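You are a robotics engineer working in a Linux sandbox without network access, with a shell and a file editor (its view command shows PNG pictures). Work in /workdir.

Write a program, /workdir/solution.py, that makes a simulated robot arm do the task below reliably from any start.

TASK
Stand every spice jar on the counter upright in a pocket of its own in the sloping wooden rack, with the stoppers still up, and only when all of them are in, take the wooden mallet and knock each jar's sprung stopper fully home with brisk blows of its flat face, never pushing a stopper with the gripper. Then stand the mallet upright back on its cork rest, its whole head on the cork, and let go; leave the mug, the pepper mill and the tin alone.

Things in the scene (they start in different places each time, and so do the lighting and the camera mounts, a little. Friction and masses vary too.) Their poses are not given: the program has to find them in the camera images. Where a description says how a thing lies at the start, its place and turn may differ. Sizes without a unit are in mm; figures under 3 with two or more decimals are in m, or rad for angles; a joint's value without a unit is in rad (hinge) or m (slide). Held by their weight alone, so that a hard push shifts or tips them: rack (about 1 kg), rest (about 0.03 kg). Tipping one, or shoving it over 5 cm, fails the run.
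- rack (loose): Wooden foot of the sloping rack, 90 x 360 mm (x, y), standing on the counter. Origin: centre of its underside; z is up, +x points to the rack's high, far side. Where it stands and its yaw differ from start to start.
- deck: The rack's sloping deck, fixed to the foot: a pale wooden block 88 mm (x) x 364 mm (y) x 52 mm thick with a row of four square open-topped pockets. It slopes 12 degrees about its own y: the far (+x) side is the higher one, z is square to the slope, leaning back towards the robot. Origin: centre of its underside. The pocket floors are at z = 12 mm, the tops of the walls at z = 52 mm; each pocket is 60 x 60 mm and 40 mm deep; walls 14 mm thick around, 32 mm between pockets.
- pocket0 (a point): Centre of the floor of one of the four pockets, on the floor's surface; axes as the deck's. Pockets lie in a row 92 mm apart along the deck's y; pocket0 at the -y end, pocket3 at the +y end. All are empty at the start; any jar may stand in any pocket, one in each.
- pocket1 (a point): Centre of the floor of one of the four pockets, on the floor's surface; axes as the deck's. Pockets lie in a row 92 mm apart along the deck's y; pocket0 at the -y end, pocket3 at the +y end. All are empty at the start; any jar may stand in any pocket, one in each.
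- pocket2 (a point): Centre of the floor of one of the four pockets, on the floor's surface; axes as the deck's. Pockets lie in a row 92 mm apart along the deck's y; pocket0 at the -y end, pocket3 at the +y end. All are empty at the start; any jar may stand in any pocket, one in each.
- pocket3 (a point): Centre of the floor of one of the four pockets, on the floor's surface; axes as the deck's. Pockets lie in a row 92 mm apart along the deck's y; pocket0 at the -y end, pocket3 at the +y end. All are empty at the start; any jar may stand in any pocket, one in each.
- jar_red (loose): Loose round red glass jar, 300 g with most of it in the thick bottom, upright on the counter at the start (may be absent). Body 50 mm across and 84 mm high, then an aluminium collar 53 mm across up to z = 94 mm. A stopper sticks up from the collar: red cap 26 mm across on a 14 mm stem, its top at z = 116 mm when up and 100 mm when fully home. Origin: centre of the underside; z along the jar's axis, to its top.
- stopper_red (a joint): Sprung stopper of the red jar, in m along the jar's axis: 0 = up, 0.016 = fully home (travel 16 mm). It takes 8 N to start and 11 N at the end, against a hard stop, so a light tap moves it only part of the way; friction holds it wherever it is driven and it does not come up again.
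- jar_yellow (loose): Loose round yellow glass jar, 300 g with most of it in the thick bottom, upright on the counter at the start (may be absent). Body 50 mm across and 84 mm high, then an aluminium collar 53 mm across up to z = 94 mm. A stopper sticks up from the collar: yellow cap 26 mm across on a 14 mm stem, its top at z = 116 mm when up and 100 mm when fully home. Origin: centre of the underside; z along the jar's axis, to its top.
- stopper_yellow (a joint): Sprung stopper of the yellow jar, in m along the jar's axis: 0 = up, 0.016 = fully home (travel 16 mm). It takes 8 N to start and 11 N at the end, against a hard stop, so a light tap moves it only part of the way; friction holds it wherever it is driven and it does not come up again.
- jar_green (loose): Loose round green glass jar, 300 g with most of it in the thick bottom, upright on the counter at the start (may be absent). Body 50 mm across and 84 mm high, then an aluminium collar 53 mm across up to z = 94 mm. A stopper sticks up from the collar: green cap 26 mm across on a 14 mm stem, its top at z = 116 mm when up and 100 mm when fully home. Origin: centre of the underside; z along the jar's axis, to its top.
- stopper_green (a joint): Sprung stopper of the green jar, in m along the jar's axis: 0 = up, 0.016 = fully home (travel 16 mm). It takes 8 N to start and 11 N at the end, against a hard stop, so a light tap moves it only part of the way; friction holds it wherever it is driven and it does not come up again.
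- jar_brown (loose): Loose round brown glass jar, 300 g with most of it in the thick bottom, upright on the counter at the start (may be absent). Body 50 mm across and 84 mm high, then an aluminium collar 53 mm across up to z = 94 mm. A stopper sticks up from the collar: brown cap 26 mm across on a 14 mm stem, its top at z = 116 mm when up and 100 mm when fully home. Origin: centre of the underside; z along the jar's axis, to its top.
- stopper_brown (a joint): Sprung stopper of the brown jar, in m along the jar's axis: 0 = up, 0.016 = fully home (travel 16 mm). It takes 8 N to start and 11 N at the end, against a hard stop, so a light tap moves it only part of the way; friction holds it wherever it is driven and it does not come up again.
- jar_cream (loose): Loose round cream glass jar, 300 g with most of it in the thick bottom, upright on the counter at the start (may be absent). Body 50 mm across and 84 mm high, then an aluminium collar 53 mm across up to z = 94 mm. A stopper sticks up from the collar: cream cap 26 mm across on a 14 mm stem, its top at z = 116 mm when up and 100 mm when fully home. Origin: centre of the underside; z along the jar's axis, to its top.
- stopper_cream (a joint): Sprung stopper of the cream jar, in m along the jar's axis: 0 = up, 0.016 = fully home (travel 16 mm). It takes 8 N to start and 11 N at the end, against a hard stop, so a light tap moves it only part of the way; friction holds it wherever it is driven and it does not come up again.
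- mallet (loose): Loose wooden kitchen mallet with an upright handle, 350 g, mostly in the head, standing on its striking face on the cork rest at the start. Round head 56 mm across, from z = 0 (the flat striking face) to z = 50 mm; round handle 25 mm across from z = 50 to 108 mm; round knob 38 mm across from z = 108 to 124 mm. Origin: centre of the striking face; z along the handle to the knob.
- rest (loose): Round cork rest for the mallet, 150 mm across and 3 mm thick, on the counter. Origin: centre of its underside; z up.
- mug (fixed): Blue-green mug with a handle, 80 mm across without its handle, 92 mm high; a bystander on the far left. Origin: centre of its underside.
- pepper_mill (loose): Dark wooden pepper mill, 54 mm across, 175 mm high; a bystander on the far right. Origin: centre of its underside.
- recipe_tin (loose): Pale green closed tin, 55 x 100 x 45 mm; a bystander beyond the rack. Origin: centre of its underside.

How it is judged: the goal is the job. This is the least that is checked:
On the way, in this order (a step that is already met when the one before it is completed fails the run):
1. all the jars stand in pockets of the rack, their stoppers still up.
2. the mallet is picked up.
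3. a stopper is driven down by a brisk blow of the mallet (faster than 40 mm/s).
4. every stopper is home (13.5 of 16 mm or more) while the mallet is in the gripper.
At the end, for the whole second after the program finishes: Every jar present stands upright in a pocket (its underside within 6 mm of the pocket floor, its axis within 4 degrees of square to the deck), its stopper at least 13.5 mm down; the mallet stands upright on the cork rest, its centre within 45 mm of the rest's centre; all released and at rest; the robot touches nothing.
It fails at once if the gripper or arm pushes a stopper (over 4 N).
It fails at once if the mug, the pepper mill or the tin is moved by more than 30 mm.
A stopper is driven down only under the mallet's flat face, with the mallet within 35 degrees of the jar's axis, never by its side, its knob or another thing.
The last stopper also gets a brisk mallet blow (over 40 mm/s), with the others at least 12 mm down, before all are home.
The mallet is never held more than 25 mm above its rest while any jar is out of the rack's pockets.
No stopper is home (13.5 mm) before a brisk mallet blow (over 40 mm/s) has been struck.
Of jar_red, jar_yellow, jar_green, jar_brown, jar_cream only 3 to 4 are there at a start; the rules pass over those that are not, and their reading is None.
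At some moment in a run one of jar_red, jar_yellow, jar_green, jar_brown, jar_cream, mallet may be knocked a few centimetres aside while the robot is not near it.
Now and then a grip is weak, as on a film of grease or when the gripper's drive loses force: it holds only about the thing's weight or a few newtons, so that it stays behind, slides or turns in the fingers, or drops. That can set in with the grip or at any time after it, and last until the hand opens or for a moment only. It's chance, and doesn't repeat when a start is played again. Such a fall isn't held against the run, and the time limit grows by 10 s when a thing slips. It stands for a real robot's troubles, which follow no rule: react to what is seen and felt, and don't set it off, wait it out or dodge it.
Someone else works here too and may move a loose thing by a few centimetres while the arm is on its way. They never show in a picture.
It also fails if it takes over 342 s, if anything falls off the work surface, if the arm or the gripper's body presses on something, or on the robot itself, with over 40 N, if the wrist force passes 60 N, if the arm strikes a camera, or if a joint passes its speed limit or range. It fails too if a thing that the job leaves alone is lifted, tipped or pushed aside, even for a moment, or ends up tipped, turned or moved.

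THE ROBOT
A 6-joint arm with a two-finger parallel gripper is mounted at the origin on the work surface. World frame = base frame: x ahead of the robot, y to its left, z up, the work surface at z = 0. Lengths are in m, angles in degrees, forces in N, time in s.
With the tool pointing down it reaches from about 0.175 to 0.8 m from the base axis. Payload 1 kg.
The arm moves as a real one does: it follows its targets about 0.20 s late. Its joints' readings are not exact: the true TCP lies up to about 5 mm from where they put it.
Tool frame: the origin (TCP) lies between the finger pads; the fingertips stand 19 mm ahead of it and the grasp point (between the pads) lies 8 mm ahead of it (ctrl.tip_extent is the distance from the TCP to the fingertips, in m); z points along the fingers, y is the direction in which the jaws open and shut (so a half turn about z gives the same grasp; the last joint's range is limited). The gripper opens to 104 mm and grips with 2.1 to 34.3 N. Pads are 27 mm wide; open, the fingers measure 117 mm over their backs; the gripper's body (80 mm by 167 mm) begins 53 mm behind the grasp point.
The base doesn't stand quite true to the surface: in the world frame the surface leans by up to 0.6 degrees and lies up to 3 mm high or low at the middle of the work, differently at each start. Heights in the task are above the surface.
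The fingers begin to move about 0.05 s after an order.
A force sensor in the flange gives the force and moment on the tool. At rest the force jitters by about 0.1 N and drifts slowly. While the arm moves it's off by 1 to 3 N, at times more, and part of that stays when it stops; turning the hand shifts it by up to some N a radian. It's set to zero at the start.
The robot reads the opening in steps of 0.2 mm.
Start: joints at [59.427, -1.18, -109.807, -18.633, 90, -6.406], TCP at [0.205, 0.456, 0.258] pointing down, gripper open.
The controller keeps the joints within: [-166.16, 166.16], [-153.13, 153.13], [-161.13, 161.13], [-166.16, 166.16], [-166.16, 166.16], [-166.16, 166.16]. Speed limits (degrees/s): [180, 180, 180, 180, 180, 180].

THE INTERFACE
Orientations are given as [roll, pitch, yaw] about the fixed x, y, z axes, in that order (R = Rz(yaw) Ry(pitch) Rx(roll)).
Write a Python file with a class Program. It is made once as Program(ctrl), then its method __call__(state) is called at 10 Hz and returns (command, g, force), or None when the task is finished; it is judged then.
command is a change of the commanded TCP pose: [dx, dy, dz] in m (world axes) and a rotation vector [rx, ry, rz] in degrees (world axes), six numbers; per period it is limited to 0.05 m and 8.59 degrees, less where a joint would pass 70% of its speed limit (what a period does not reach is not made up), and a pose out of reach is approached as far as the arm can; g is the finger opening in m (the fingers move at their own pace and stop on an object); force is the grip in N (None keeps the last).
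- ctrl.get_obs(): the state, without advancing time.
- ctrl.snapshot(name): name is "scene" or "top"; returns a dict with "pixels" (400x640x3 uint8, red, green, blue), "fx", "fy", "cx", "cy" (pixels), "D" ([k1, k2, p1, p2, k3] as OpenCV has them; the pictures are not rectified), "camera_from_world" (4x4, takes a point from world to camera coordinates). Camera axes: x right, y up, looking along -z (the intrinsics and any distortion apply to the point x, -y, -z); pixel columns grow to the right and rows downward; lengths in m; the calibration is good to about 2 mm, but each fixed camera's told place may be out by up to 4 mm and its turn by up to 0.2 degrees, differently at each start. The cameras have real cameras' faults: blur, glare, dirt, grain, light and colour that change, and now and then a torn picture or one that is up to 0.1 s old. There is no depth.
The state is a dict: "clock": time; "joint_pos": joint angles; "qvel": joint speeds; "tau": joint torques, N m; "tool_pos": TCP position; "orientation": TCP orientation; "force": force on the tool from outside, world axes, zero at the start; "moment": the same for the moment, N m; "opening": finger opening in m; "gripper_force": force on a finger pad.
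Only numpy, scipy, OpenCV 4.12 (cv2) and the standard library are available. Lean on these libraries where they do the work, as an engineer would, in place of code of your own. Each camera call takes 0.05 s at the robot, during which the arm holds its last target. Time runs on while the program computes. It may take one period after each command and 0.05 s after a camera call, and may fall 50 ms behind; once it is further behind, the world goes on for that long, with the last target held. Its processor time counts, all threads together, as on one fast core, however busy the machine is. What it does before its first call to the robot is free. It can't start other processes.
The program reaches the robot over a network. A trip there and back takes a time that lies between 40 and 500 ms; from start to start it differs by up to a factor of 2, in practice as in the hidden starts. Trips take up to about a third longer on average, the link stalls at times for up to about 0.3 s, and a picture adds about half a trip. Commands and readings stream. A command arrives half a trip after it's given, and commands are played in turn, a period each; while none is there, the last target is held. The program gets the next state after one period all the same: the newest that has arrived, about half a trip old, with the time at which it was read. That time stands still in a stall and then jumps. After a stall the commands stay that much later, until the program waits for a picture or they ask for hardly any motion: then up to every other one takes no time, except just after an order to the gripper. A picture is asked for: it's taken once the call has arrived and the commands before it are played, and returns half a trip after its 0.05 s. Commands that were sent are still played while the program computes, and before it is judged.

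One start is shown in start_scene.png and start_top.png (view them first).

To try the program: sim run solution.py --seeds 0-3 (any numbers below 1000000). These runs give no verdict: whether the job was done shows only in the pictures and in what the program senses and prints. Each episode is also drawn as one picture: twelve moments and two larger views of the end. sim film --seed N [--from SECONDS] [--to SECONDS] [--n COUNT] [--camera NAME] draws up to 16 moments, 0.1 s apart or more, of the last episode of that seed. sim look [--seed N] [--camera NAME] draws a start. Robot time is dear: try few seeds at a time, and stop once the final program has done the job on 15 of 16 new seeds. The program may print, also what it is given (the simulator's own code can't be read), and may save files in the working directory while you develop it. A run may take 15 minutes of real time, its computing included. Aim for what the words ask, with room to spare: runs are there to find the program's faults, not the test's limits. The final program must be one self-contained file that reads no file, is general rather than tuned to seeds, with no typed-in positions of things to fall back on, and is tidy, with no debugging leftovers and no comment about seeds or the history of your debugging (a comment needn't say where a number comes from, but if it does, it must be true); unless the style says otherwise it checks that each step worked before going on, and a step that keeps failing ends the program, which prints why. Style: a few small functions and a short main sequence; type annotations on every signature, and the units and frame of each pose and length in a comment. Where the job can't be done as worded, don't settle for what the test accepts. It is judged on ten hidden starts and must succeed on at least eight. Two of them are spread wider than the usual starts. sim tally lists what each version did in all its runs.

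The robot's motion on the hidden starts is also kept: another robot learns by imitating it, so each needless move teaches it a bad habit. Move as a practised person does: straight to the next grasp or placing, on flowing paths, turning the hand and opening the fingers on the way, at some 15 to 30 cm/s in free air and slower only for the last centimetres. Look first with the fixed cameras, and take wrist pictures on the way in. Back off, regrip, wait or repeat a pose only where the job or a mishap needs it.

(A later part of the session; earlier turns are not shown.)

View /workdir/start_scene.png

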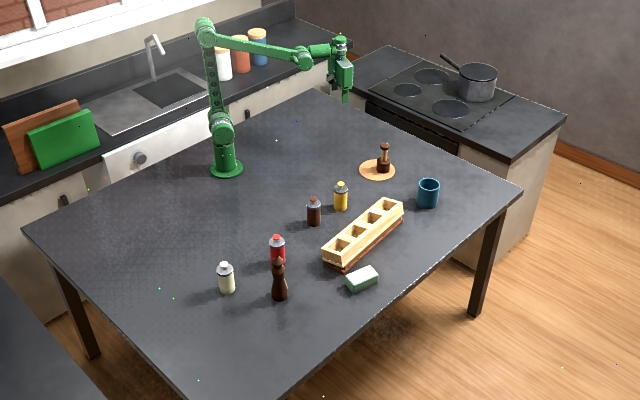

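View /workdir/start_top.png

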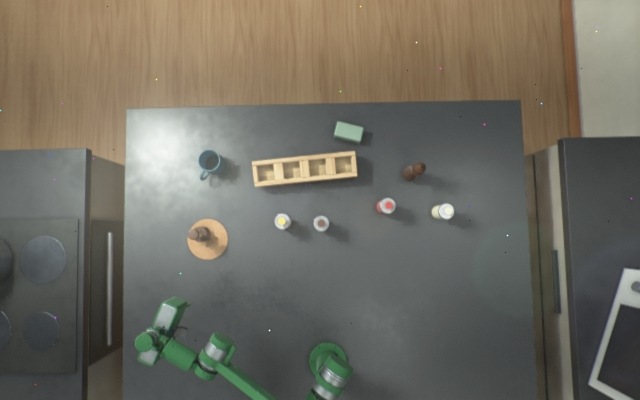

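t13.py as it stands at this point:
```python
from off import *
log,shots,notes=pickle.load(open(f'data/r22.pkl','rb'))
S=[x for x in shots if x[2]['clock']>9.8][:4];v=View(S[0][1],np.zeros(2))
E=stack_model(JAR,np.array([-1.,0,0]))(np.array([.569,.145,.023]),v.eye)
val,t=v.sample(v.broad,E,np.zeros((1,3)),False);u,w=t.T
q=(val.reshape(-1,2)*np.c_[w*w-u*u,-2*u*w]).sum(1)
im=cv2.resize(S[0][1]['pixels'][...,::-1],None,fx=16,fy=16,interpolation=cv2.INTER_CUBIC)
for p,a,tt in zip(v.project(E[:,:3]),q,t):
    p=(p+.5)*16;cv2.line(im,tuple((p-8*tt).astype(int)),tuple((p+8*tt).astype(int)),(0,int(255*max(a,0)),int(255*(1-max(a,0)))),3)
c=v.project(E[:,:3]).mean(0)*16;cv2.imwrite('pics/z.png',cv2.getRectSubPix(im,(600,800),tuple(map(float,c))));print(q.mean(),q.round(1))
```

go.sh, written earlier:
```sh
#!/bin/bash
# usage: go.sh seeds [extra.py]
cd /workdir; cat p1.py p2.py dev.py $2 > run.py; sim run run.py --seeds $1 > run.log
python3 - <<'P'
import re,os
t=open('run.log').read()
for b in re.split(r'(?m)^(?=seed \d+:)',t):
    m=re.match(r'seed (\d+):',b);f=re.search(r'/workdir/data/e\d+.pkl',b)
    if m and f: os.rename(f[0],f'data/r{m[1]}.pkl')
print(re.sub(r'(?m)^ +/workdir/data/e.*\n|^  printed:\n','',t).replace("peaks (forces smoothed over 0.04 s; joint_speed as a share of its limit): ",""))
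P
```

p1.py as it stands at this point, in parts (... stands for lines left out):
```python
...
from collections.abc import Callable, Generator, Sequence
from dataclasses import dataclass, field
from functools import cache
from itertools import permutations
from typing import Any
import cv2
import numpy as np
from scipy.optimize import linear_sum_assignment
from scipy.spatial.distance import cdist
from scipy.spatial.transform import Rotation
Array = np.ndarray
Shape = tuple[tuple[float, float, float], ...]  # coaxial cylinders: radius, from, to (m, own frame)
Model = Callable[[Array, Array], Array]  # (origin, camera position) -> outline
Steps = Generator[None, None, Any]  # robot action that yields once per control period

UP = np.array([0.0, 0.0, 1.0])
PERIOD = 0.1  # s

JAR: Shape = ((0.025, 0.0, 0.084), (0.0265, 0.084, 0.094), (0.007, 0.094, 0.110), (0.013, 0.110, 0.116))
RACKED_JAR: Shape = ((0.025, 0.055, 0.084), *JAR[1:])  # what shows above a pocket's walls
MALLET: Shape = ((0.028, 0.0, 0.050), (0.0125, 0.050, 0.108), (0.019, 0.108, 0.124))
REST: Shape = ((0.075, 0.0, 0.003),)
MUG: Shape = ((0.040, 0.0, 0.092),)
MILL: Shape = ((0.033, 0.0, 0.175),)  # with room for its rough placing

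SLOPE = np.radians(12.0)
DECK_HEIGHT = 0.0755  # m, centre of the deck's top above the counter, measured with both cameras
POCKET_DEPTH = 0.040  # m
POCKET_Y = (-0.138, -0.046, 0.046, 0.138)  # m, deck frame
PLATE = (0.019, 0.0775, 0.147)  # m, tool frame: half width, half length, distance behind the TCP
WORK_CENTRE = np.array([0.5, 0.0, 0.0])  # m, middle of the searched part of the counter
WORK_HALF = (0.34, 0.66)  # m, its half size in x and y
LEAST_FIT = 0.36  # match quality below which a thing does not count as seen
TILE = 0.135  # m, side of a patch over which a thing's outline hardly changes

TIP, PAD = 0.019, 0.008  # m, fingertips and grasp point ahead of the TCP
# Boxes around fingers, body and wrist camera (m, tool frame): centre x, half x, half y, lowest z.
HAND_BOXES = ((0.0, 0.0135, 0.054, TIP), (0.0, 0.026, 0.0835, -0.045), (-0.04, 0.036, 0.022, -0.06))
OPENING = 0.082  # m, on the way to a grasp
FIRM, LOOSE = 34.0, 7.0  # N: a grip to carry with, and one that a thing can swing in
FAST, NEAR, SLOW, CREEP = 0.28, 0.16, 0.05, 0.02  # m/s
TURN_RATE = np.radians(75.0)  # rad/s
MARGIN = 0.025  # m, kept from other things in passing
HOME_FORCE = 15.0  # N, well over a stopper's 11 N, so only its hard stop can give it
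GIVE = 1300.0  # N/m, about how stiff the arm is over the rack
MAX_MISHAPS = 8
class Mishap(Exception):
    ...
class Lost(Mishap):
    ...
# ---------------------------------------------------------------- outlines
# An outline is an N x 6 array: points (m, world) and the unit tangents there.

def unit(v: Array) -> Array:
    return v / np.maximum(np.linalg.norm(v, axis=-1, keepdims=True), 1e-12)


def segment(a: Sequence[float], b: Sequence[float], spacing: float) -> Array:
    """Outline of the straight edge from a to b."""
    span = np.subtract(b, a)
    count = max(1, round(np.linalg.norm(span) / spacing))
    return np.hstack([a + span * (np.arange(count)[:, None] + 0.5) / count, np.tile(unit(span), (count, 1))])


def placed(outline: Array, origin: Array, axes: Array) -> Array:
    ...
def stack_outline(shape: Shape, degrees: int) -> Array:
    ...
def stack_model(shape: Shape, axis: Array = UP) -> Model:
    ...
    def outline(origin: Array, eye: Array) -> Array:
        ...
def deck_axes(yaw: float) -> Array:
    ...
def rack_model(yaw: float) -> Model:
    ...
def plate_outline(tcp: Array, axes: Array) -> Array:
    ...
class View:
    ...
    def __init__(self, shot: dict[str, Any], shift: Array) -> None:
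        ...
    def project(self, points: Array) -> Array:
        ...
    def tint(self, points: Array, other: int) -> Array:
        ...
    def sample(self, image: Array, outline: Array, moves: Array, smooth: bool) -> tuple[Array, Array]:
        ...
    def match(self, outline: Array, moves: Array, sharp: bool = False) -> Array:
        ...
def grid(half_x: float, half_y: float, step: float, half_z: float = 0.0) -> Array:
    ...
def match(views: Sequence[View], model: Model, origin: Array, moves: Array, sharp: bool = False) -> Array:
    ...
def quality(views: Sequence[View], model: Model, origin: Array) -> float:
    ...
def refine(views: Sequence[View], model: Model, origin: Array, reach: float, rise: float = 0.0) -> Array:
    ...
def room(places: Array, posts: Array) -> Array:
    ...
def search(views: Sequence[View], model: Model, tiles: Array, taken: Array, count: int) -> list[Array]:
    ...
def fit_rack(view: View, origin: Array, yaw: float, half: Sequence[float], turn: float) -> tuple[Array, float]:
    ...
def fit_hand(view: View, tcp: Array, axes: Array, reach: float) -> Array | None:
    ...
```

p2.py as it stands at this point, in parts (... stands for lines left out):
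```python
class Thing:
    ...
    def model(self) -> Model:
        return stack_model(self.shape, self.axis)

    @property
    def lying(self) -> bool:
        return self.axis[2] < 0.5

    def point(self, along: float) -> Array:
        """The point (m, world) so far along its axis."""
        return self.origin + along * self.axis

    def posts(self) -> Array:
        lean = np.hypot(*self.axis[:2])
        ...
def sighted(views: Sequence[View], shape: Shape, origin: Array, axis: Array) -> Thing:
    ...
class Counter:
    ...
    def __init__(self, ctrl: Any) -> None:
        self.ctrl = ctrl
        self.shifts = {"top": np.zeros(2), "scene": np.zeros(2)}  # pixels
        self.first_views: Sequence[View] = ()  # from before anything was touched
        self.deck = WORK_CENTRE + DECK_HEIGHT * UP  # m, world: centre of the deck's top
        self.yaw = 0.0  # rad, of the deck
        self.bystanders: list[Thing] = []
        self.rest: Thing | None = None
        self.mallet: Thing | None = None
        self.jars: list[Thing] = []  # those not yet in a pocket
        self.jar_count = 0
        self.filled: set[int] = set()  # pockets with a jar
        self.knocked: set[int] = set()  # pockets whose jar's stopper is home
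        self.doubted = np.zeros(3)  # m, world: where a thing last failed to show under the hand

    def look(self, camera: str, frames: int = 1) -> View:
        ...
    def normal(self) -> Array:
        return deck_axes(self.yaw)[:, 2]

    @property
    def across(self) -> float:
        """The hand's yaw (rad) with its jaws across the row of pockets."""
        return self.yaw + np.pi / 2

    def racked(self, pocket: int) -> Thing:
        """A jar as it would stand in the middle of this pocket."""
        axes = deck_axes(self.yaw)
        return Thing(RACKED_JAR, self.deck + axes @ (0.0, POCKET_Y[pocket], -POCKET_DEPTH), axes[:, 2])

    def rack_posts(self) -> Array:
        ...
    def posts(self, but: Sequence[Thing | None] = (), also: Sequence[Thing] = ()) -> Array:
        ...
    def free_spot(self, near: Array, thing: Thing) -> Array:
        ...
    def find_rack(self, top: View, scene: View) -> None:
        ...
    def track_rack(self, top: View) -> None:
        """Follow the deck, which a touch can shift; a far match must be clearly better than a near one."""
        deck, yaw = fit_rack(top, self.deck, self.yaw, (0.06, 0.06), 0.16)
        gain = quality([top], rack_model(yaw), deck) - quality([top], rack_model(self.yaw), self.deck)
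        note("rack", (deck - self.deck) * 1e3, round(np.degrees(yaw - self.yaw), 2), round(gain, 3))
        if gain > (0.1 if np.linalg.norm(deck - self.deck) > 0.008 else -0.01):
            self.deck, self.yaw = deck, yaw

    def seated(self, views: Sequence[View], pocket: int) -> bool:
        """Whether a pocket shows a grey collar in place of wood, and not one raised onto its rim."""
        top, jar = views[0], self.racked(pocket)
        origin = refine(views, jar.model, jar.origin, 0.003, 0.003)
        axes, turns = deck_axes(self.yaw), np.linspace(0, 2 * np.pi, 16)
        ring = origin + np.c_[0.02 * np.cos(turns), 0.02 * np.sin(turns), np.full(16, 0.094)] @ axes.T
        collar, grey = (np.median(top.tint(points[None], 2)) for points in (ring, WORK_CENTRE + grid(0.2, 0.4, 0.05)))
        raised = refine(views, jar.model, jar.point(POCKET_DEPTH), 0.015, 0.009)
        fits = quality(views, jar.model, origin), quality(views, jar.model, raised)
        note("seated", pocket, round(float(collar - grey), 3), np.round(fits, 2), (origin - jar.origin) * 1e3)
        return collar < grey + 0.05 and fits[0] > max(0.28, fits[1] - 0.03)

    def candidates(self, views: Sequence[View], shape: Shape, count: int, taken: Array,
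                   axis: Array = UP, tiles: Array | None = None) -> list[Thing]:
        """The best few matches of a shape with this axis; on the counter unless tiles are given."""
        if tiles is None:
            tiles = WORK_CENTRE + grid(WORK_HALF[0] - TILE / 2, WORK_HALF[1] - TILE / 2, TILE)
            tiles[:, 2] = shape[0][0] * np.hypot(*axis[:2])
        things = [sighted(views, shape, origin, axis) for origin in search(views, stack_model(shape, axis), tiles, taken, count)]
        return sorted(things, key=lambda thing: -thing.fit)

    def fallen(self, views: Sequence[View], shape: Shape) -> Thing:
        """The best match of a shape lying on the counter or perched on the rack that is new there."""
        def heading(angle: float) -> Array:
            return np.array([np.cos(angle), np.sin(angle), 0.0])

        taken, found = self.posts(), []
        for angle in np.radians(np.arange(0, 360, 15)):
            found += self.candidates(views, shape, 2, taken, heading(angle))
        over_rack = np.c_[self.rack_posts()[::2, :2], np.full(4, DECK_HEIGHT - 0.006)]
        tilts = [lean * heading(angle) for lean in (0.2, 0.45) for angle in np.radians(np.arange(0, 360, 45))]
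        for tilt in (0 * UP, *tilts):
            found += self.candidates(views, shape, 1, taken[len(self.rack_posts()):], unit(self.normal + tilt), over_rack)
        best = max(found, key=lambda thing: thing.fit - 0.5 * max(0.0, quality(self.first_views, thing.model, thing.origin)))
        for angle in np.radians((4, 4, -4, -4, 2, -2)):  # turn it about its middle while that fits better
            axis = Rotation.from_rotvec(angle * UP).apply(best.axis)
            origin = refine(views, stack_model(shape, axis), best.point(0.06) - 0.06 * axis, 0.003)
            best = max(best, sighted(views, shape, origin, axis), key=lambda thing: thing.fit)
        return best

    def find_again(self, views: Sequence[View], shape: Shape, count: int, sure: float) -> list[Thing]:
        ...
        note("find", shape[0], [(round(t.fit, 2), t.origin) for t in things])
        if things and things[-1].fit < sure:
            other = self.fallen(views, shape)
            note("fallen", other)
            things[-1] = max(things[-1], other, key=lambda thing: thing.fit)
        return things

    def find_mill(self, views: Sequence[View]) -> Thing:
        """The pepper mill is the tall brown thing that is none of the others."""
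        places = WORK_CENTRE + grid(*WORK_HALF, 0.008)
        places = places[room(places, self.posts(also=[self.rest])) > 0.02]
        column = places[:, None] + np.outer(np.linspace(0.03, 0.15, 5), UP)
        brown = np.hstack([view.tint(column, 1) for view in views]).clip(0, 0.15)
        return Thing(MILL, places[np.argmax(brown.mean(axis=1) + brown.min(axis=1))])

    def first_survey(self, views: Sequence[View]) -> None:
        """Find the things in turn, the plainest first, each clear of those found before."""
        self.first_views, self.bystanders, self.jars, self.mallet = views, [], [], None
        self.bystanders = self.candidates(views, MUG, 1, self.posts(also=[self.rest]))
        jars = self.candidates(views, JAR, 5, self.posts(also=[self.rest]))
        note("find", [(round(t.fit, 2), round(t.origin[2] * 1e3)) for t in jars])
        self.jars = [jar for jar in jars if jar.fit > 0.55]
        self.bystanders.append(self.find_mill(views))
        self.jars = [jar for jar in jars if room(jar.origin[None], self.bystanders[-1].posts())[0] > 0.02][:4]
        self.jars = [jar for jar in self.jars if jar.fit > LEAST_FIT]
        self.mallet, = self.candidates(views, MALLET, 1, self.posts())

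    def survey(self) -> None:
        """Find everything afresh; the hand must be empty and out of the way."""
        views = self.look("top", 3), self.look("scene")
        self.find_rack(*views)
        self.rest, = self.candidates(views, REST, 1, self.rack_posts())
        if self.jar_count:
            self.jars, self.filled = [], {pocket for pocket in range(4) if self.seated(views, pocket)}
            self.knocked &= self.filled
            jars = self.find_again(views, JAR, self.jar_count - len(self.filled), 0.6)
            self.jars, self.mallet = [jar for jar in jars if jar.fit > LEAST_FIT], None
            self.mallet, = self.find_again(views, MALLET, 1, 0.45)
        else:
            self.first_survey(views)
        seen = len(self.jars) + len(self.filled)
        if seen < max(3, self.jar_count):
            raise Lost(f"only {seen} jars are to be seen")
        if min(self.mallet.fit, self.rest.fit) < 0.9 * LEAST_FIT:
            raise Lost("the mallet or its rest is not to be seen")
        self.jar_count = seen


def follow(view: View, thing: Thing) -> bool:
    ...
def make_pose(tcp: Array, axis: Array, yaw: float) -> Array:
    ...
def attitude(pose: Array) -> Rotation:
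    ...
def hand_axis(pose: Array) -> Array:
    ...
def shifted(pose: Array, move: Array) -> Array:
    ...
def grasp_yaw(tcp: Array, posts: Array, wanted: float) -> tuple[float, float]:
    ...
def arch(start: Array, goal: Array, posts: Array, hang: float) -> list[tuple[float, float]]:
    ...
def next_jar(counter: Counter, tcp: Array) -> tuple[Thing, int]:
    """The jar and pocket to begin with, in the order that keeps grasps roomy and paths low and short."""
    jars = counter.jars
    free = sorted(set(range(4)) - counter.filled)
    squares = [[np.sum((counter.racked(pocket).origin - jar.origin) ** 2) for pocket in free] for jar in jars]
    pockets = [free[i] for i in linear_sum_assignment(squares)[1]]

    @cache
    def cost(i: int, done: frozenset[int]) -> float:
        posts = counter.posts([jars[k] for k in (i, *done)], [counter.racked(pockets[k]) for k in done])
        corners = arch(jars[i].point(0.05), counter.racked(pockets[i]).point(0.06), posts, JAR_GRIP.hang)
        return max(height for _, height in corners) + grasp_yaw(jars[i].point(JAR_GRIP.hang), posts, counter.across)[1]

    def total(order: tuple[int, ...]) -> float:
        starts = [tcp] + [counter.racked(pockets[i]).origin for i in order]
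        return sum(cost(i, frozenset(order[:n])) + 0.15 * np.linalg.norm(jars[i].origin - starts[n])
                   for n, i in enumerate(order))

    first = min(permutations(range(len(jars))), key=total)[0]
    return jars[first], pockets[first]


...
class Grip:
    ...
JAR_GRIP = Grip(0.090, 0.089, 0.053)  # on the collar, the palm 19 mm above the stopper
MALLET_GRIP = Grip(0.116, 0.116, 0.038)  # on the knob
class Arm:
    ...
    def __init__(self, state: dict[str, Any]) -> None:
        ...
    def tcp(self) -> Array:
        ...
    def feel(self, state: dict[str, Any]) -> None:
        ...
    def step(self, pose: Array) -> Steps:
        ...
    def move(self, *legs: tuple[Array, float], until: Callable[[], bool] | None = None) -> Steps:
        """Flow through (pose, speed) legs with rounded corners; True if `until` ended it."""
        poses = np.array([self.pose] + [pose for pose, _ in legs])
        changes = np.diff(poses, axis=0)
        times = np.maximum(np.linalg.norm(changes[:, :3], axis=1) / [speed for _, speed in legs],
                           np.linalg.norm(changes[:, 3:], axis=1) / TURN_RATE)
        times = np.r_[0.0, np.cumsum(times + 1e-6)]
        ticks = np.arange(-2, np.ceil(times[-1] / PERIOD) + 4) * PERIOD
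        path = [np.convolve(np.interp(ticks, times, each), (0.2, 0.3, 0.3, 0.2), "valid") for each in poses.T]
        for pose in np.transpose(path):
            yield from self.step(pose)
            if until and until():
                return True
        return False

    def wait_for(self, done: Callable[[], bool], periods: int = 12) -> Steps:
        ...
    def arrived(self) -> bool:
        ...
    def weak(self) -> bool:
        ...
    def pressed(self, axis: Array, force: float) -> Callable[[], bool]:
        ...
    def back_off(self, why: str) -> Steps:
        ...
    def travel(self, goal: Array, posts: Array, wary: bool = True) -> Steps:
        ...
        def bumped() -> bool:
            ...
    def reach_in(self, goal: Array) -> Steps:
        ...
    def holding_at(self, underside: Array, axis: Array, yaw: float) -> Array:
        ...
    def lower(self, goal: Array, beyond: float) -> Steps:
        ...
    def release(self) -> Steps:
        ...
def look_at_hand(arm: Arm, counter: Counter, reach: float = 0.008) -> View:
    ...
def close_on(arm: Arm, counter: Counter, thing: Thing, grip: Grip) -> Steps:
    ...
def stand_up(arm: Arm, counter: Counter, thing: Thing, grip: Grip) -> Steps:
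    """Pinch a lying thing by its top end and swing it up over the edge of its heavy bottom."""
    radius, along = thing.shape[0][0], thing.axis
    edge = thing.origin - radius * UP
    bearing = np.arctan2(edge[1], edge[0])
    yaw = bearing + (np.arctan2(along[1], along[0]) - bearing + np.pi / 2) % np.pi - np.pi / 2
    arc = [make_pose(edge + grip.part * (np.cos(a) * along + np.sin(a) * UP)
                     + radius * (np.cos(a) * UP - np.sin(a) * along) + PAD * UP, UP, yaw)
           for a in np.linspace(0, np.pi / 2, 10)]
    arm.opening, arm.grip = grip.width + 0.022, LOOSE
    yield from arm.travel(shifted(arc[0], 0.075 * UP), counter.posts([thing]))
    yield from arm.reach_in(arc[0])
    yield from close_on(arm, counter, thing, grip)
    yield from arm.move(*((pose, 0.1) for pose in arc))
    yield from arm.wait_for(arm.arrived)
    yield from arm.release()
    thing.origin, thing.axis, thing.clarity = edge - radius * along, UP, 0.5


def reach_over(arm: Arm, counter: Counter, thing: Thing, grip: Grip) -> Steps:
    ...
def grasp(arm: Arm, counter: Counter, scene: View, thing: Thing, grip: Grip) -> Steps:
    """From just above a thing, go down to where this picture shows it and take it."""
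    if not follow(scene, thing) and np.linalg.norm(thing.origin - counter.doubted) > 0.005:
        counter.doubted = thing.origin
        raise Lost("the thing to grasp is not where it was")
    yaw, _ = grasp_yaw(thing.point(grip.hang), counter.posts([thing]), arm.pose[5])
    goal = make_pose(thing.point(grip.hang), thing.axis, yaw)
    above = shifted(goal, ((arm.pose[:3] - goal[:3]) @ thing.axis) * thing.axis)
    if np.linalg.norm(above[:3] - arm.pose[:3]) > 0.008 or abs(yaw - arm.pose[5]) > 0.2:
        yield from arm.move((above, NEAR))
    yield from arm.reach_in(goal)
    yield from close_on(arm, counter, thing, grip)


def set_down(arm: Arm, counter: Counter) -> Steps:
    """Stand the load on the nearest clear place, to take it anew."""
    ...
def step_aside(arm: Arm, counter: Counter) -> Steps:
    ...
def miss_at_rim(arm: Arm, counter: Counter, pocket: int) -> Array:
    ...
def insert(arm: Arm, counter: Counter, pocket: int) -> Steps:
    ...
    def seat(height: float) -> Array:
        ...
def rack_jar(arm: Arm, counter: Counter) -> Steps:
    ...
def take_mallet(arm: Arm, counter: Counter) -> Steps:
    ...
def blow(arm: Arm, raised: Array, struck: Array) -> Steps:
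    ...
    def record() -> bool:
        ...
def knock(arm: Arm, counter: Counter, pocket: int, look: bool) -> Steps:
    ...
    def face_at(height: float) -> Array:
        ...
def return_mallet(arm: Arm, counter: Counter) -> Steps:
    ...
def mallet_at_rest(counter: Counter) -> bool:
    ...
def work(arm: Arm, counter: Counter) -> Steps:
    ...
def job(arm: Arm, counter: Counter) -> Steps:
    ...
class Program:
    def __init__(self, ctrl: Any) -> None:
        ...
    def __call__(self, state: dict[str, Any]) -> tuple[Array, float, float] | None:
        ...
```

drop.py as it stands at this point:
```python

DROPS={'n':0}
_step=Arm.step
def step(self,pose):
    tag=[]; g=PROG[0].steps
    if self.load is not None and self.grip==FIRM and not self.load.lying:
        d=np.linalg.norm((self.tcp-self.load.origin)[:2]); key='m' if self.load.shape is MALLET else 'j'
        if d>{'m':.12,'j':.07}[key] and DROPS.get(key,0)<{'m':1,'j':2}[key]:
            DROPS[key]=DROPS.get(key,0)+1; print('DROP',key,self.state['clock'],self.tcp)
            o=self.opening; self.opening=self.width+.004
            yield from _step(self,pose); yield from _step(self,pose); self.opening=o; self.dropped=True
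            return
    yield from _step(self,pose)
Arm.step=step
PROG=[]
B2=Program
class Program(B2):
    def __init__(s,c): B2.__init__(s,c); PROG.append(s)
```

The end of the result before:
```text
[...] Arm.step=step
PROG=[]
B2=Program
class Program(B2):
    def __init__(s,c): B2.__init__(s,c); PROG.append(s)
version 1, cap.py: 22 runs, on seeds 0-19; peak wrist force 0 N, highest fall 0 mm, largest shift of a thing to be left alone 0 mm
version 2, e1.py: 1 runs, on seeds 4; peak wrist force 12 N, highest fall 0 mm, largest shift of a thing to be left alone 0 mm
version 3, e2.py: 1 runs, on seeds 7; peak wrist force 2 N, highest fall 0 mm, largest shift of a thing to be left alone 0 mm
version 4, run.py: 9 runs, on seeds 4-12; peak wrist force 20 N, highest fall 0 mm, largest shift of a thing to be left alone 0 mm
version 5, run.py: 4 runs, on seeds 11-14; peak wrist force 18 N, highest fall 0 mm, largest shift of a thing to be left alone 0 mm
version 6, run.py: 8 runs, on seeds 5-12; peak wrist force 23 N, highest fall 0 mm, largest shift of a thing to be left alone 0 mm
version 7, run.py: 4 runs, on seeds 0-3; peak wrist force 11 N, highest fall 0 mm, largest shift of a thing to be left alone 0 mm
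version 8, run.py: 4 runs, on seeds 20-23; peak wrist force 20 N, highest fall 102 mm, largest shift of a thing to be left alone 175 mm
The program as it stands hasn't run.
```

```bash
cd /workdir && cat t8.py; cat t12.py; cat off.py; sed -i 's/(0.0265, 0.084, 0.094), (0.007, 0.094, 0.110), /(0.0265, 0.084, 0.094), /' p1.py; python3 t8.py 2>&1 | head -60
```

```text
from off import *
for s in range(20):
    d=pickle.load(open(f'data/s{s}.pkl','rb'));c=Counter(Fake(d));N.clear();c.survey()
    f=[n for n in N if n[0]=='find'];N.clear();r=[c.seated(c.first_views,k) for k in range(4)]
    print(s,len(c.jars),[j.fit.__round__(2) for j in c.jars],f[0][1][-2:],c.bystanders[1].origin[:2],round(c.mallet.fit,2),round(c.rest.fit,2),'empty',any(r),[(n[2],float(n[3][0])) for n in N])
for s in (4,6,7,8,9,10):
    log,shots,notes=pickle.load(open(f'data/r{s}.pkl','rb'))
    d={'top':[x[1] for x in shots[:3]],'scene':[shots[3][1]]};c=Counter(Fake(d));c.survey()
    T=[float(n.split()[0]) for n in notes if 'seated' in n][0]
    v=[View(x[1],c.shifts[x[0]]) for x in shots if x[2]['clock']>T][:2];N.clear();c.track_rack(v[0])
    print(s,[bool(c.seated(v,k)) for k in range(4)]);[print('  ',*n) for n in N]
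from off import *
ims=[]
for s,T,sh in ((20,8.6,JAR),(20,24.2,JAR),(21,8.7,JAR),(21,20.7,JAR),(22,9.8,JAR),(20,69.8,MALLET),(21,76,MALLET),(22,64.5,MALLET)):
    log,shots,notes=pickle.load(open(f'data/r{s}.pkl','rb'))
    d={'top':[x[1] for x in shots[:3]],'scene':[shots[3][1]]};c=Counter(Fake(d));c.survey()
    S=[x for x in shots if x[2]['clock']>T][:4];c.ctrl=Fake({'top':[x[1] for x in S[:3]],'scene':[S[3][1]]})
    v=c.look('top',3),c.look('scene');c.find_rack(*v);c.filled={k for k in range(4) if c.seated(v,k)}
    c.jars=[];c.jars=[j for j in c.candidates(v,JAR,4,c.posts()) if j.fit>.6]
    if sh is MALLET:c.mallet=None
    out=[]
    for V in(v,v[:1]):
        F=[]
        for a in np.radians(np.arange(0,360,15)):
            ax=np.array([np.cos(a),np.sin(a),0]);tiles=WORK_CENTRE+grid(WORK_HALF[0]-TILE/2,WORK_HALF[1]-TILE/2,TILE)+sh[0][0]*UP
            F+=[(round(quality(V,stack_model(sh,ax),o),2),round(np.degrees(a)),o,ax) for o in search(V,stack_model(sh,ax),tiles,c.posts(),2)]
        F.sort(key=lambda f:-f[0]);b=F[0]
        flip=[f for f in F if f[3]@b[3]<0 and np.linalg.norm(f[2]+.06*f[3]-b[2]-.06*b[3])<.06][:1];far=[f for f in F if np.linalg.norm(f[2]+.06*f[3]-b[2]-.06*b[3])>.06][:1]
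        print(s,T,len(V),*[f[:3] for f in[b]+flip+far])
        if len(V)==2:
          for w,x in zip(v,(S[0],S[3])):
            im=cv2.resize(x[1]['pixels'][...,::-1],None,fx=7,fy=7,interpolation=cv2.INTER_CUBIC)
            for p in w.project(stack_model(sh,b[3])(b[2],w.eye)[:,:3]): cv2.circle(im,tuple(((p+.5)*7).astype(int)),2,(255,0,255),-1)
            u=(w.project(b[2]+.06*b[3])*7).astype(int);ims.append(cv2.getRectSubPix(im,(320,320),tuple(map(float,u))))
ims+=[ims[0]*0]*2
cv2.imwrite('pics/z.png',np.vstack([np.hstack(ims[i:i+6]) for i in range(0,18,6)]))
import pickle,time
exec(open('p1.py').read()+open('p2.py').read())
np.set_printoptions(precision=3,suppress=True,linewidth=220)
N=[]
def note(*a): N.append(a)
class Fake:
    def __init__(s,d): s.d=d;s.i=0
    def snapshot(s,n): s.i+=1;return s.d[n][s.i%len(s.d[n])]
if __name__=='__main__':
  ims=[]
  for s in range(20):
    d=pickle.load(open(f'data/s{s}.pkl','rb'));c=Counter(Fake(d));N.clear();c.survey()
    print(s,len(c.jars),N[-1][1:])
    v=c.look('top');im=cv2.resize(d['top'][0]['pixels'][...,::-1],None,fx=2,fy=2)
    for t in [c.rest,c.mallet,*c.jars,*c.bystanders]:
        for p in v.project(t.model(t.origin,v.eye)[:,:3]): im[int(p[1]*2+1),int(p[0]*2+1)]=(255,0,0) if t is c.mallet else (0,0,255)
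    ims.append(im[220:560,340:980])
  cv2.imwrite('pics/z.png',np.vstack([np.hstack(ims[i:i+3]) for i in range(2,20,3)]))
0 4 [0.78, 0.74, 0.68, 0.68] [(0.68, 1), (0.38, 8)] [ 0.652 -0.376] 0.49 0.64 empty False [(1.0, 0.16), (1.0, 0.2), (1.0, 0.12), (1.0, 0.12)]
1 4 [0.79, 0.75, 0.73, 0.69] [(0.69, 1), (0.21, 1)] [ 0.7   -0.328] 0.53 0.79 empty False [(1.0, 0.18), (1.0, 0.22), (1.0, 0.2), (1.0, 0.19)]
2 4 [0.79, 0.76, 0.74, 0.69] [(0.69, -1), (0.3, -2)] [ 0.676 -0.328] 0.55 0.86 empty False [(1.0, 0.19), (1.0, 0.12), (1.0, 0.16), (1.0, 0.19)]
3 4 [0.78, 0.78, 0.77, 0.74] [(0.74, -4), (0.41, -5)] [ 0.668 -0.312] 0.51 0.82 empty False [(1.0, 0.23), (1.0, 0.19), (1.0, 0.15), (1.0, 0.13)]
4 4 [0.82, 0.79, 0.79, 0.65] [(0.65, 1), (0.4, -2)] [ 0.7   -0.344] 0.52 0.85 empty False [(1.0, 0.24), (1.0, 0.24), (1.0, 0.18), (1.0, 0.23)]
5 4 [0.72, 0.71, 0.62, 0.52] [(0.52, -1), (0.22, -8)] [ 0.7  -0.32] 0.49 0.6 empty False [(1.0, 0.22), (1.0, 0.16), (1.0, 0.19), (1.0, 0.16)]
6 3 [0.82, 0.76, 0.7] [(0.38, 1), (0.21, 5)] [ 0.724 -0.336] 0.47 0.77 empty False [(1.0, 0.17), (1.0, 0.07), (1.0, 0.15), (1.0, 0.17)]
7 3 [0.75, 0.74, 0.73] [(0.41, -4), (0.28, -3)] [ 0.66  -0.352] 0.57 0.79 empty False [(1.0, 0.24), (1.0, 0.15), (1.0, 0.13), (1.0, 0.1)]
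8 4 [0.84, 0.81, 0.79, 0.69] [(0.69, 1), (0.42, 1)] [ 0.668 -0.352] 0.6 0.55 empty False [(1.0, 0.16), (1.0, 0.14), (1.0, 0.17), (1.0, 0.19)]
9 3 [0.76, 0.72, 0.65] [(0.24, -4), (0.19, -2)] [ 0.668 -0.344] 0.5 0.78 empty False [(1.0, 0.12), (1.0, 0.07), (1.0, 0.14), (1.0, 0.11)]
10 3 [0.82, 0.77, 0.73] [(0.39, -2), (0.27, 0)] [ 0.644 -0.336] 0.54 0.83 empty False [(1.0, 0.21), (1.0, 0.09), (1.0, 0.13), (1.0, 0.13)]
11 4 [0.81, 0.78, 0.71, 0.68] [(0.68, -1), (0.29, 1)] [ 0.644 -0.328] 0.42 0.79 empty False [(1.0, 0.17), (1.0, 0.21), (1.0, 0.15), (1.0, 0.13)]
12 3 [0.75, 0.74, 0.67] [(0.26, 1), (0.26, -8)] [ 0.692 -0.32 ] 0.51 0.86 empty False [(1.0, 0.24), (1.0, 0.35), (1.0, 0.24), (1.0, 0.2)]
13 3 [0.78, 0.76, 0.7] [(0.28, 7), (0.18, -5)] [ 0.708 -0.36 ] 0.52 0.84 empty False [(1.0, 0.14), (1.0, 0.17), (1.0, 0.19), (1.0, 0.11)]
14 3 [0.76, 0.74, 0.44] [(0.28, 3), (0.24, 4)] [ 0.628 -0.4  ] 0.48 0.84 empty False [(1.0, 0.15), (1.0, 0.11), (1.0, 0.14), (1.0, 0.17)]
15 3 [0.83, 0.76, 0.73] [(0.26, 2), (0.24, -8)] [ 0.692 -0.376] 0.57 0.86 empty False [(1.0, 0.11), (1.0, 0.21), (1.0, 0.09), (1.0, 0.09)]
16 4 [0.8, 0.79, 0.78, 0.78] [(0.78, 0), (0.25, -6)] [ 0.724 -0.312] 0.53 0.77 empty False [(1.0, 0.18), (1.0, 0.17), (1.0, 0.16), (1.0, 0.12)]
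17 3 [0.8, 0.79, 0.67] [(0.42, -7), (0.3, -1)] [ 0.668 -0.368] 0.48 0.57 empty False [(1.0, 0.13), (1.0, 0.14), (1.0, 0.16), (1.0, 0.08)]
18 4 [0.8, 0.75, 0.71, 0.66] [(0.66, -1), (0.31, 0)] [ 0.692 -0.408] 0.49 0.73 empty False [(1.0, 0.18), (1.0, 0.23), (1.0, 0.15), (1.0, 0.16)]
19 3 [0.82, 0.78, 0.67] [(0.43, 4), (0.21, -2)] [ 0.636 -0.344] 0.49 0.77 empty False [(1.0, 0.17), (1.0, 0.13), (1.0, 0.08), (1.0, 0.15)]
4 [True, True, True, True]
   rack [ 0.5 -1.   0. ] -0.5 0.012
   seated 0 0.02 [0.71 0.52] [6. 0. 2.]
   seated 1 0.04 [0.69 0.54] [5.33 0.67 3.  ]
   seated 2 0.06 [0.69 0.56] [6.   0.67 1.  ]
   seated 3 0.06 [0.54 0.32] [3.67 0.   1.  ]
6 [False, True, True, False]
   rack [13.5 -1.5  0. ] 3.5 0.34
   seated 0 0.99 [0.26 0.26] [-6.66  6.99 -4.  ]
   seated 1 0.08 [0.64 0.63] [-4.   -1.33  3.  ]
   seated 2 0.06 [0.73 0.69] [-2.67 -2.    4.  ]
   seated 3 0.95 [0.24 0.26] [ 1.67 -4.33 -4.  ]
7 [True, False, True, True]
   rack [4. 0. 0.] -0.5 0.08
   seated 0 0.02 [0.69 0.47] [0.33 2.67 2.  ]
   seated 1 1.0 [0.21 0.27] [ 5.67 -2.34  2.  ]
   seated 2 0.05 [0.73 0.48] [ 3.33 -1.    1.  ]
   seated 3 0.11 [0.67 0.49] [ 0.67 -3.    2.  ]
8 [True, True, True, True]
   rack [5.5 1.  0. ] -0.25 0.189
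   seated 0 0.06 [0.74 0.57] [3.33 1.   2.  ]
   seated 1 0.14 [0.7  0.52] [1.33 1.67 1.  ]
   seated 2 0.09 [0.68 0.51] [2.33 4.67 2.  ]
   seated 3 0.1 [0.57 0.42] [ 0.67 -1.66 -1.  ]
9 [True, True, True, False]
   rack [ 3.5 -0.5  0. ] 0.5 0.136
   seated 0 -0.01 [0.5  0.44] [ 3.    0.67 -1.  ]
   seated 1 -0.02 [0.39 0.29] [3.   2.33 0.  ]
   seated 2 -0.0 [0.49 0.41] [ 3.   -1.33  3.  ]
   seated 3 1.08 [0.11 0.18] [6.66 0.67 0.  ]
10 [True, False, True, True]
   rack [ 2.5 -1.   0. ] -0.75 0.063
   seated 0 0.11 [0.68 0.52] [1.33 3.   0.  ]
   seated 1 0.97 [0.24 0.3 ] [6.   0.99 1.  ]
   seated 2 0.12 [0.72 0.55] [4. 2. 1.]
   seated 3 0.16 [0.5  0.37] [ 4.   -3.33  2.  ]
```

```bash
cd /workdir && cp p1.py p1.bak && cp p2.py p2.bak && python3 - <<'P'
s=open('p2.py').read()
def rep(a,b):
    global s
    assert s.count(a)==1,a
    s=s.replace(a,b)
a=s.index('    def seated(');b=s.index('    def candidates(')
s=s[:a]+'''    def covered(self, top: View, pocket: int) -> bool:
        """Whether a pocket shows something else than the wood that it showed at first."""
        turns = np.linspace(0, 2 * np.pi, 16)
        ring = np.c_[0.02 * np.cos(turns), 0.02 * np.sin(turns), np.full(16, 0.094)]  # a collar's top
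        ring = self.racked(pocket).origin + ring @ deck_axes(self.yaw).T
        bare = WORK_CENTRE + grid(0.2, 0.4, 0.05)
        now, empty = (np.median(view.tint(ring[None], 2)) - np.median(view.tint(bare[None], 2))
                      for view in (top, self.first_views[0]))
        note("covered", pocket, round(float(now / empty), 2), round(float(empty), 3))
        return now < 0.6 * empty

    def seated(self, views: Sequence[View], pocket: int) -> bool:
        """Whether a jar stands on a pocket's floor, and not on its rim."""
        jar = self.racked(pocket)
        down = quality(views, jar.model, refine(views, jar.model, jar.origin, 0.003, 0.003))
        raised = quality(views, jar.model, refine(views, jar.model, jar.point(POCKET_DEPTH), 0.015, 0.009))
        note("seated", pocket, round(down, 2), round(raised, 2))
        return self.covered(views[0], pocket) and down > max(0.28, raised - 0.03)

'''+s[b:]
a=s.index('    def fallen(');b=s.index('    def find_mill(')
s=s[:a]+'''    def fallen(self, views: Sequence[View], shape: Shape, on_rack: bool) -> Thing:
        """The best new match of a shape that leans on the rack, or else lies on the counter."""
        def merit(thing: Thing) -> float:
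            return thing.fit - 0.5 * max(0.0, quality(self.first_views, thing.model, thing.origin))

        taken, found = np.vstack([self.posts(), BASE_POST]), []
        if on_rack:
            tiles = np.c_[self.rack_posts()[::2, :2], np.full(4, DECK_HEIGHT - 0.006)]
            for tilt in (0 * UP, *(0.2 * headings(8)), *(0.45 * headings(8))):
                found += self.candidates(views, shape, 1, taken[len(self.rack_posts()):], unit(self.normal + tilt), tiles)
        else:
            for axis in headings(24):
                found += self.candidates(views, shape, 2, taken, axis)
        best = max(found, key=merit)
        for angle in np.radians((4, 4, -4, -4, 2, -2)):  # turn it about its middle while that fits better
            axis = Rotation.from_rotvec(angle * UP).apply(best.axis)
            origin = refine(views, stack_model(shape, axis), best.point(0.06) - 0.06 * axis, 0.003)
            best = max(best, sighted(views, shape, origin, axis), key=lambda thing: thing.fit)
        return best

    def find_again(self, views: Sequence[View], shape: Shape, count: int, sure: float) -> list[Thing]:
        """The `count` best matches that are good enough; one that is not `sure` may have fallen."""
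        things = self.candidates(views, shape, count, self.posts())
        note("find", shape[0], [(round(t.fit, 2), t.origin) for t in things])
        if things and things[-1].fit < sure:
            on_rack = shape is JAR and any(self.covered(views[0], pocket) for pocket in self.free_pockets)
            other = self.fallen(views, shape, on_rack)
            note("fallen", on_rack, other)
            if on_rack or other.fit > things[-1].fit:
                things[-1] = other
        return [thing for thing in things if thing.fit > (0.75 if thing.lying else 0.9) * LEAST_FIT]

'''+s[b:]
rep('''            jars = self.find_again(views, JAR, self.jar_count - len(self.filled), 0.6)
            self.jars, self.mallet = [jar for jar in jars if jar.fit > LEAST_FIT], None
            self.mallet, = self.find_again(views, MALLET, 1, 0.45)
''','''            self.jars = self.find_again(views, JAR, self.jar_count - len(self.filled), 0.6)
            self.mallet = None  # so that its old place is searched too
            self.mallet = next(iter(self.find_again(views, MALLET, 1, 0.45)), None)
''')
rep('''        if min(self.mallet.fit, self.rest.fit) < 0.9 * LEAST_FIT:
''','''        if self.mallet is None or min(self.mallet.fit, self.rest.fit) < 0.75 * LEAST_FIT:
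''')
rep('''    def racked(self''','''    @property
    def free_pockets(self) -> list[int]:
        return [pocket for pocket in range(4) if pocket not in self.filled]

    def racked(self''')
rep('''    jars = counter.jars
    free = sorted(set(range(4)) - counter.filled)
''','''    jars = [jar for jar in counter.jars if jar.perched] or counter.jars
    free = counter.free_pockets
''')
rep('''    def point(self, along''','''    @property
    def perched(self) -> bool:
        return self.origin[2] > 0.04

    def point(self, along''')
rep('or thing.origin[2] > 0.02','or thing.perched')
rep('''        changes = np.diff(poses, axis=0)
''','''        if np.hypot(*poses[:, :2].T).max() > REACH:
            raise Lost("the way leads out of the arm's reach")
        changes = np.diff(poses, axis=0)
''')
rep('''    yield from close_on(arm, counter, thing, grip)
    yield from arm.move(*((pose''','''    yield from close_on(arm, counter, thing, grip)
    if thing.shape is JAR and arm.width < 0.051:  # the body's width, not the collar's
        thing.origin, thing.axis = thing.point(0.094), -along
        yield from arm.release()
        raise Mishap("the jar lies the other way round")
    yield from arm.move(*((pose''')
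open('p2.py','w').write(s)
s=open('p1.py').read()
rep('''TIP, PAD =''','''REACH = 0.78  # m, of the TCP from the base axis
BASE_POST = (0.0, 0.0, 0.25, 0.3)  # m, x, y, radius and top of the space that the drawn-back arm fills
TIP, PAD =''')
rep('''def segment(''','''def headings(count: int) -> Array:
    """Level directions (world), evenly spread over a full turn."""
    angles = np.linspace(0, 2 * np.pi, count, endpoint=False)
    return np.c_[np.cos(angles), np.sin(angles), np.zeros(count)]


def segment(''')
open('p1.py','w').write(s)
s=open('p2.py').read()
rep('''        turns = np.linspace(0, 2 * np.pi, 16)
        ring = np.c_[0.02 * np.cos(turns), 0.02 * np.sin(turns), np.full(16, 0.094)]  # a collar's top
        ring = self.racked(pocket).origin + ring @ deck_axes(self.yaw).T
''','''        ring = self.racked(pocket).point(0.094) + 0.02 * headings(16) @ deck_axes(self.yaw).T  # a collar's top
''')
open('p2.py','w').write(s)
P
cat > t13.py <<'P'
from off import *
import time
for s,T in ((20,8.6),(20,24.2),(21,8.7),(21,20.7),(22,9.8),(20,69.8),(21,76),(22,64.5)):
    log,shots,notes=pickle.load(open(f'data/r{s}.pkl','rb'))
    d={'top':[x[1] for x in shots[:3]],'scene':[shots[3][1]]};c=Counter(Fake(d));c.survey()
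    S=[x for x in shots if x[2]['clock']>T][:4];c.ctrl=Fake({'top':[x[1] for x in S[:3]],'scene':[S[3][1]]})
    N.clear();t=time.time()
    try:c.survey()
    except Mishap as e: print('LOST',e)
    print(s,T,round(time.time()-t,1),c.filled,[n[2] for n in N if n[0]=='covered'])
    for n in N:
        if n[0]=='fallen':print('   ',n[1],n[2].shape[0][0],n[2].origin,n[2].axis,round(n[2].fit,2))
for s in (4,5,6,7,8,9,10,11,12):
    log,shots,notes=pickle.load(open(f'data/r{s}.pkl','rb'))
    d={'top':[x[1] for x in shots[:3]],'scene':[shots[3][1]]};c=Counter(Fake(d));c.survey()
    Ts=[float(n.split()[0]) for n in notes if 'seated' in n]
    if not Ts: continue
    v=[View(x[1],c.shifts[x[0]]) for x in shots if x[2]['clock']>Ts[0]][:2];N.clear();c.track_rack(v[0])
    print(s,[bool(c.seated(v,k)) for k in range(4)],[n[2:] for n in N[1:]])
P
python3 t13.py
```

```text
20 8.6 2.1 set() [0.98, 0.98, 0.98, 1.09, 0.98, 0.98, 0.98, 1.09]
    False 0.025 [0.451 0.114 0.025] [1. 0. 0.] 0.49
20 24.2 2.1 set() [0.95, 0.96, 0.97, 1.04, 0.95, 0.96, 0.97, 1.04]
    False 0.025 [0.349 0.102 0.026] [0.999 0.035 0.   ] 0.49
21 8.7 1.9 set() [1.0, 1.0, 1.0, 0.99, 1.0, 1.0, 1.0, 0.99]
    False 0.025 [0.417 0.131 0.026] [ 0.974 -0.225  0.   ] 0.51
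21 20.7 2.0 set() [0.99, 1.0, 0.99, 0.99, 0.99, 1.0, 0.99, 0.99]
    False 0.025 [0.402 0.104 0.024] [1. 0. 0.] 0.53
22 9.8 2.0 set() [1.0, 1.0, 1.0, 0.98, 1.0, 1.0, 1.0, 0.98]
    False 0.025 [0.569 0.148 0.023] [-0.998 -0.07   0.   ] 0.51
20 69.8 2.1 {0, 1, 2, 3} [0.28, 0.27, 0.22, 0.44]
    False 0.028 [0.536 0.116 0.022] [-0.988  0.156  0.   ] 0.35
21 76 2.4 {0, 1, 3} [0.19, 0.09, 1.02, 0.12]
    False 0.028 [0.523 0.111 0.029] [-0.105 -0.995  0.   ] 0.44
22 64.5 2.2 {0, 1, 2, 3} [0.04, 0.1, 0.06, 0.03]
    False 0.028 [0.605 0.238 0.026] [-0.966  0.259  0.   ] 0.31
4 [True, True, True, True] [(0.71, 0.52), (0.03, 0.21), (0.69, 0.54), (0.08, 0.211), (0.69, 0.56), (0.15, 0.228), (0.54, 0.32), (0.08, 0.232)]
5 [True, True, True, True] [(0.51, 0.45), (0.34, 0.2), (0.52, 0.48), (0.3, 0.193), (0.56, 0.46), (0.54, 0.173), (0.49, 0.45), (0.33, 0.175)]
6 [False, True, True, False] [(0.26, 0.26), (1.01, 0.208), (0.64, 0.63), (0.08, 0.215), (0.73, 0.69), (0.06, 0.216), (0.24, 0.26), (0.97, 0.22)]
7 [True, False, True, True] [(0.69, 0.47), (0.04, 0.229), (0.21, 0.27), (1.0, 0.223), (0.73, 0.48), (0.06, 0.214), (0.67, 0.49), (0.12, 0.23)]
8 [True, True, True, True] [(0.74, 0.57), (0.08, 0.228), (0.7, 0.52), (0.14, 0.22), (0.68, 0.51), (0.16, 0.234), (0.57, 0.42), (0.09, 0.22)]
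9 [True, True, True, False] [(0.5, 0.44), (0.01, 0.182), (0.39, 0.29), (-0.02, 0.186), (0.49, 0.41), (0.01, 0.165), (0.11, 0.18), (0.97, 0.138)]
10 [True, False, True, True] [(0.68, 0.52), (0.1, 0.213), (0.24, 0.3), (0.97, 0.213), (0.72, 0.55), (0.14, 0.224), (0.5, 0.37), (0.22, 0.23)]
11 [True, True, True, True] [(0.55, 0.42), (-0.05, 0.142), (0.62, 0.45), (-0.05, 0.132), (0.43, 0.3), (-0.03, 0.121), (0.43, 0.31), (-0.0, 0.122)]
12 [True, True, False, True] [(0.64, 0.53), (0.03, 0.221), (0.65, 0.56), (0.07, 0.217), (0.23, 0.28), (0.97, 0.226), (0.46, 0.37), (0.07, 0.221)]
```

```bash
cd /workdir && python3 - <<'P'
s=open('p2.py').read()
def rep(a,b):
    global s
    assert s.count(a)==1,a
    s=s.replace(a,b)
a=s.index('    def covered(');b=s.index('    def seated(')
s=s[:a]+'''    def warmth(self, top: View, pocket: int) -> float:
        """How much redder than the counter a pocket looks where a jar's grey collar would be."""
        ring = self.racked(pocket).point(0.094) + 0.02 * headings(16) @ deck_axes(self.yaw).T
        bare = WORK_CENTRE + grid(0.2, 0.4, 0.05)
        return float(np.median(top.tint(ring[None], 2)) - np.median(top.tint(bare[None], 2)))

    def covered(self, top: View, pocket: int) -> bool:
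        """Whether something hides a pocket's wood."""
        note("covered", pocket, round(self.warmth(top, pocket) / self.wood[pocket], 2))
        return self.warmth(top, pocket) < 0.72 * self.wood[pocket]

'''+s[b:]
rep('''        self.bystanders: list[Thing] = []
''','''        self.wood: list[float] = []  # the warmth of each pocket when empty
        self.bystanders: list[Thing] = []
''')
rep('''        self.bystanders = self.candidates(views, MUG''','''        self.wood = [self.warmth(views[0], pocket) for pocket in range(4)]
        self.bystanders = self.candidates(views, MUG''')
open('p2.py','w').write(s)
P
sed -i "s/{'m':1,'j':2}\[key\]/1/" drop.py; ./go.sh 22-23 drop.py
```

```text
seed 22: ran (103.72 s, 15.87 s of it while the program computed)
  {'wrist_N': 11.3, 'joint_speed': 0.5}
    DROP j 6.6917 [0.577 0.137 0.179]
    Mishap at 7.6 s: the load slipped out of the fingers.
    Mishap at 28.0 s: the thing to grasp is not where it was.
    Mishap at 45.1 s: the grip has gone weak.
    Mishap at 51.3 s: the way leads out of the arm's reach.
    DROP m 69.6 [0.595 0.291 0.244]
    Mishap at 69.8 s: the grip has gone weak.
    Mishap at 70.1 s: the load slipped out of the fingers.
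    Mishap at 79.8 s: the load slipped out of the fingers.
    Mishap at 93.3 s: the thing to grasp is not where it was.
    Mishap at 96.0 s: the mallet or its rest is not to be seen.
    Mishap at 99.4 s: the mallet or its rest is not to be seen.
    Giving up after 10 mishaps.
seed 23: ran (106.43 s, 14.7 s of it while the program computed)
  {'wrist_N': 12.11, 'joint_speed': 0.45}; upsets: ['jar_red was moved 27 mm at 2.9 s', 'jar_cream knocked at 36.4 s']
    DROP j 6.0 [0.562 0.2   0.18 ]
    Mishap at 6.2 s: the grip has gone weak.
    Mishap at 6.4 s: the load slipped out of the fingers.
    DROP m 37.6 [0.547 0.292 0.267]
    Mishap at 37.8 s: the grip has gone weak.
    Mishap at 38.0 s: the load slipped out of the fingers.
    Mishap at 46.7 s: the fingers closed to 47 mm.
    The jar met the rim of its pocket.
    The jar met the rim of its pocket.
    The jar met the rim of its pocket.
    Mishap at 64.3 s: the way leads out of the arm's reach.
    Mishap at 75.9 s: the fingers closed to 46 mm.
    Mishap at 85.6 s: the fingers closed to 46 mm.
    Mishap at 95.3 s: the fingers closed to 46 mm.
    Mishap at 105.1 s: the fingers closed to 46 mm.
    Giving up after 10 mishaps.
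seed 22 drawn, picture: /workdir/pics/film_55_22.png
seed 23 drawn, picture: /workdir/pics/film_55_23.png
2 run
```

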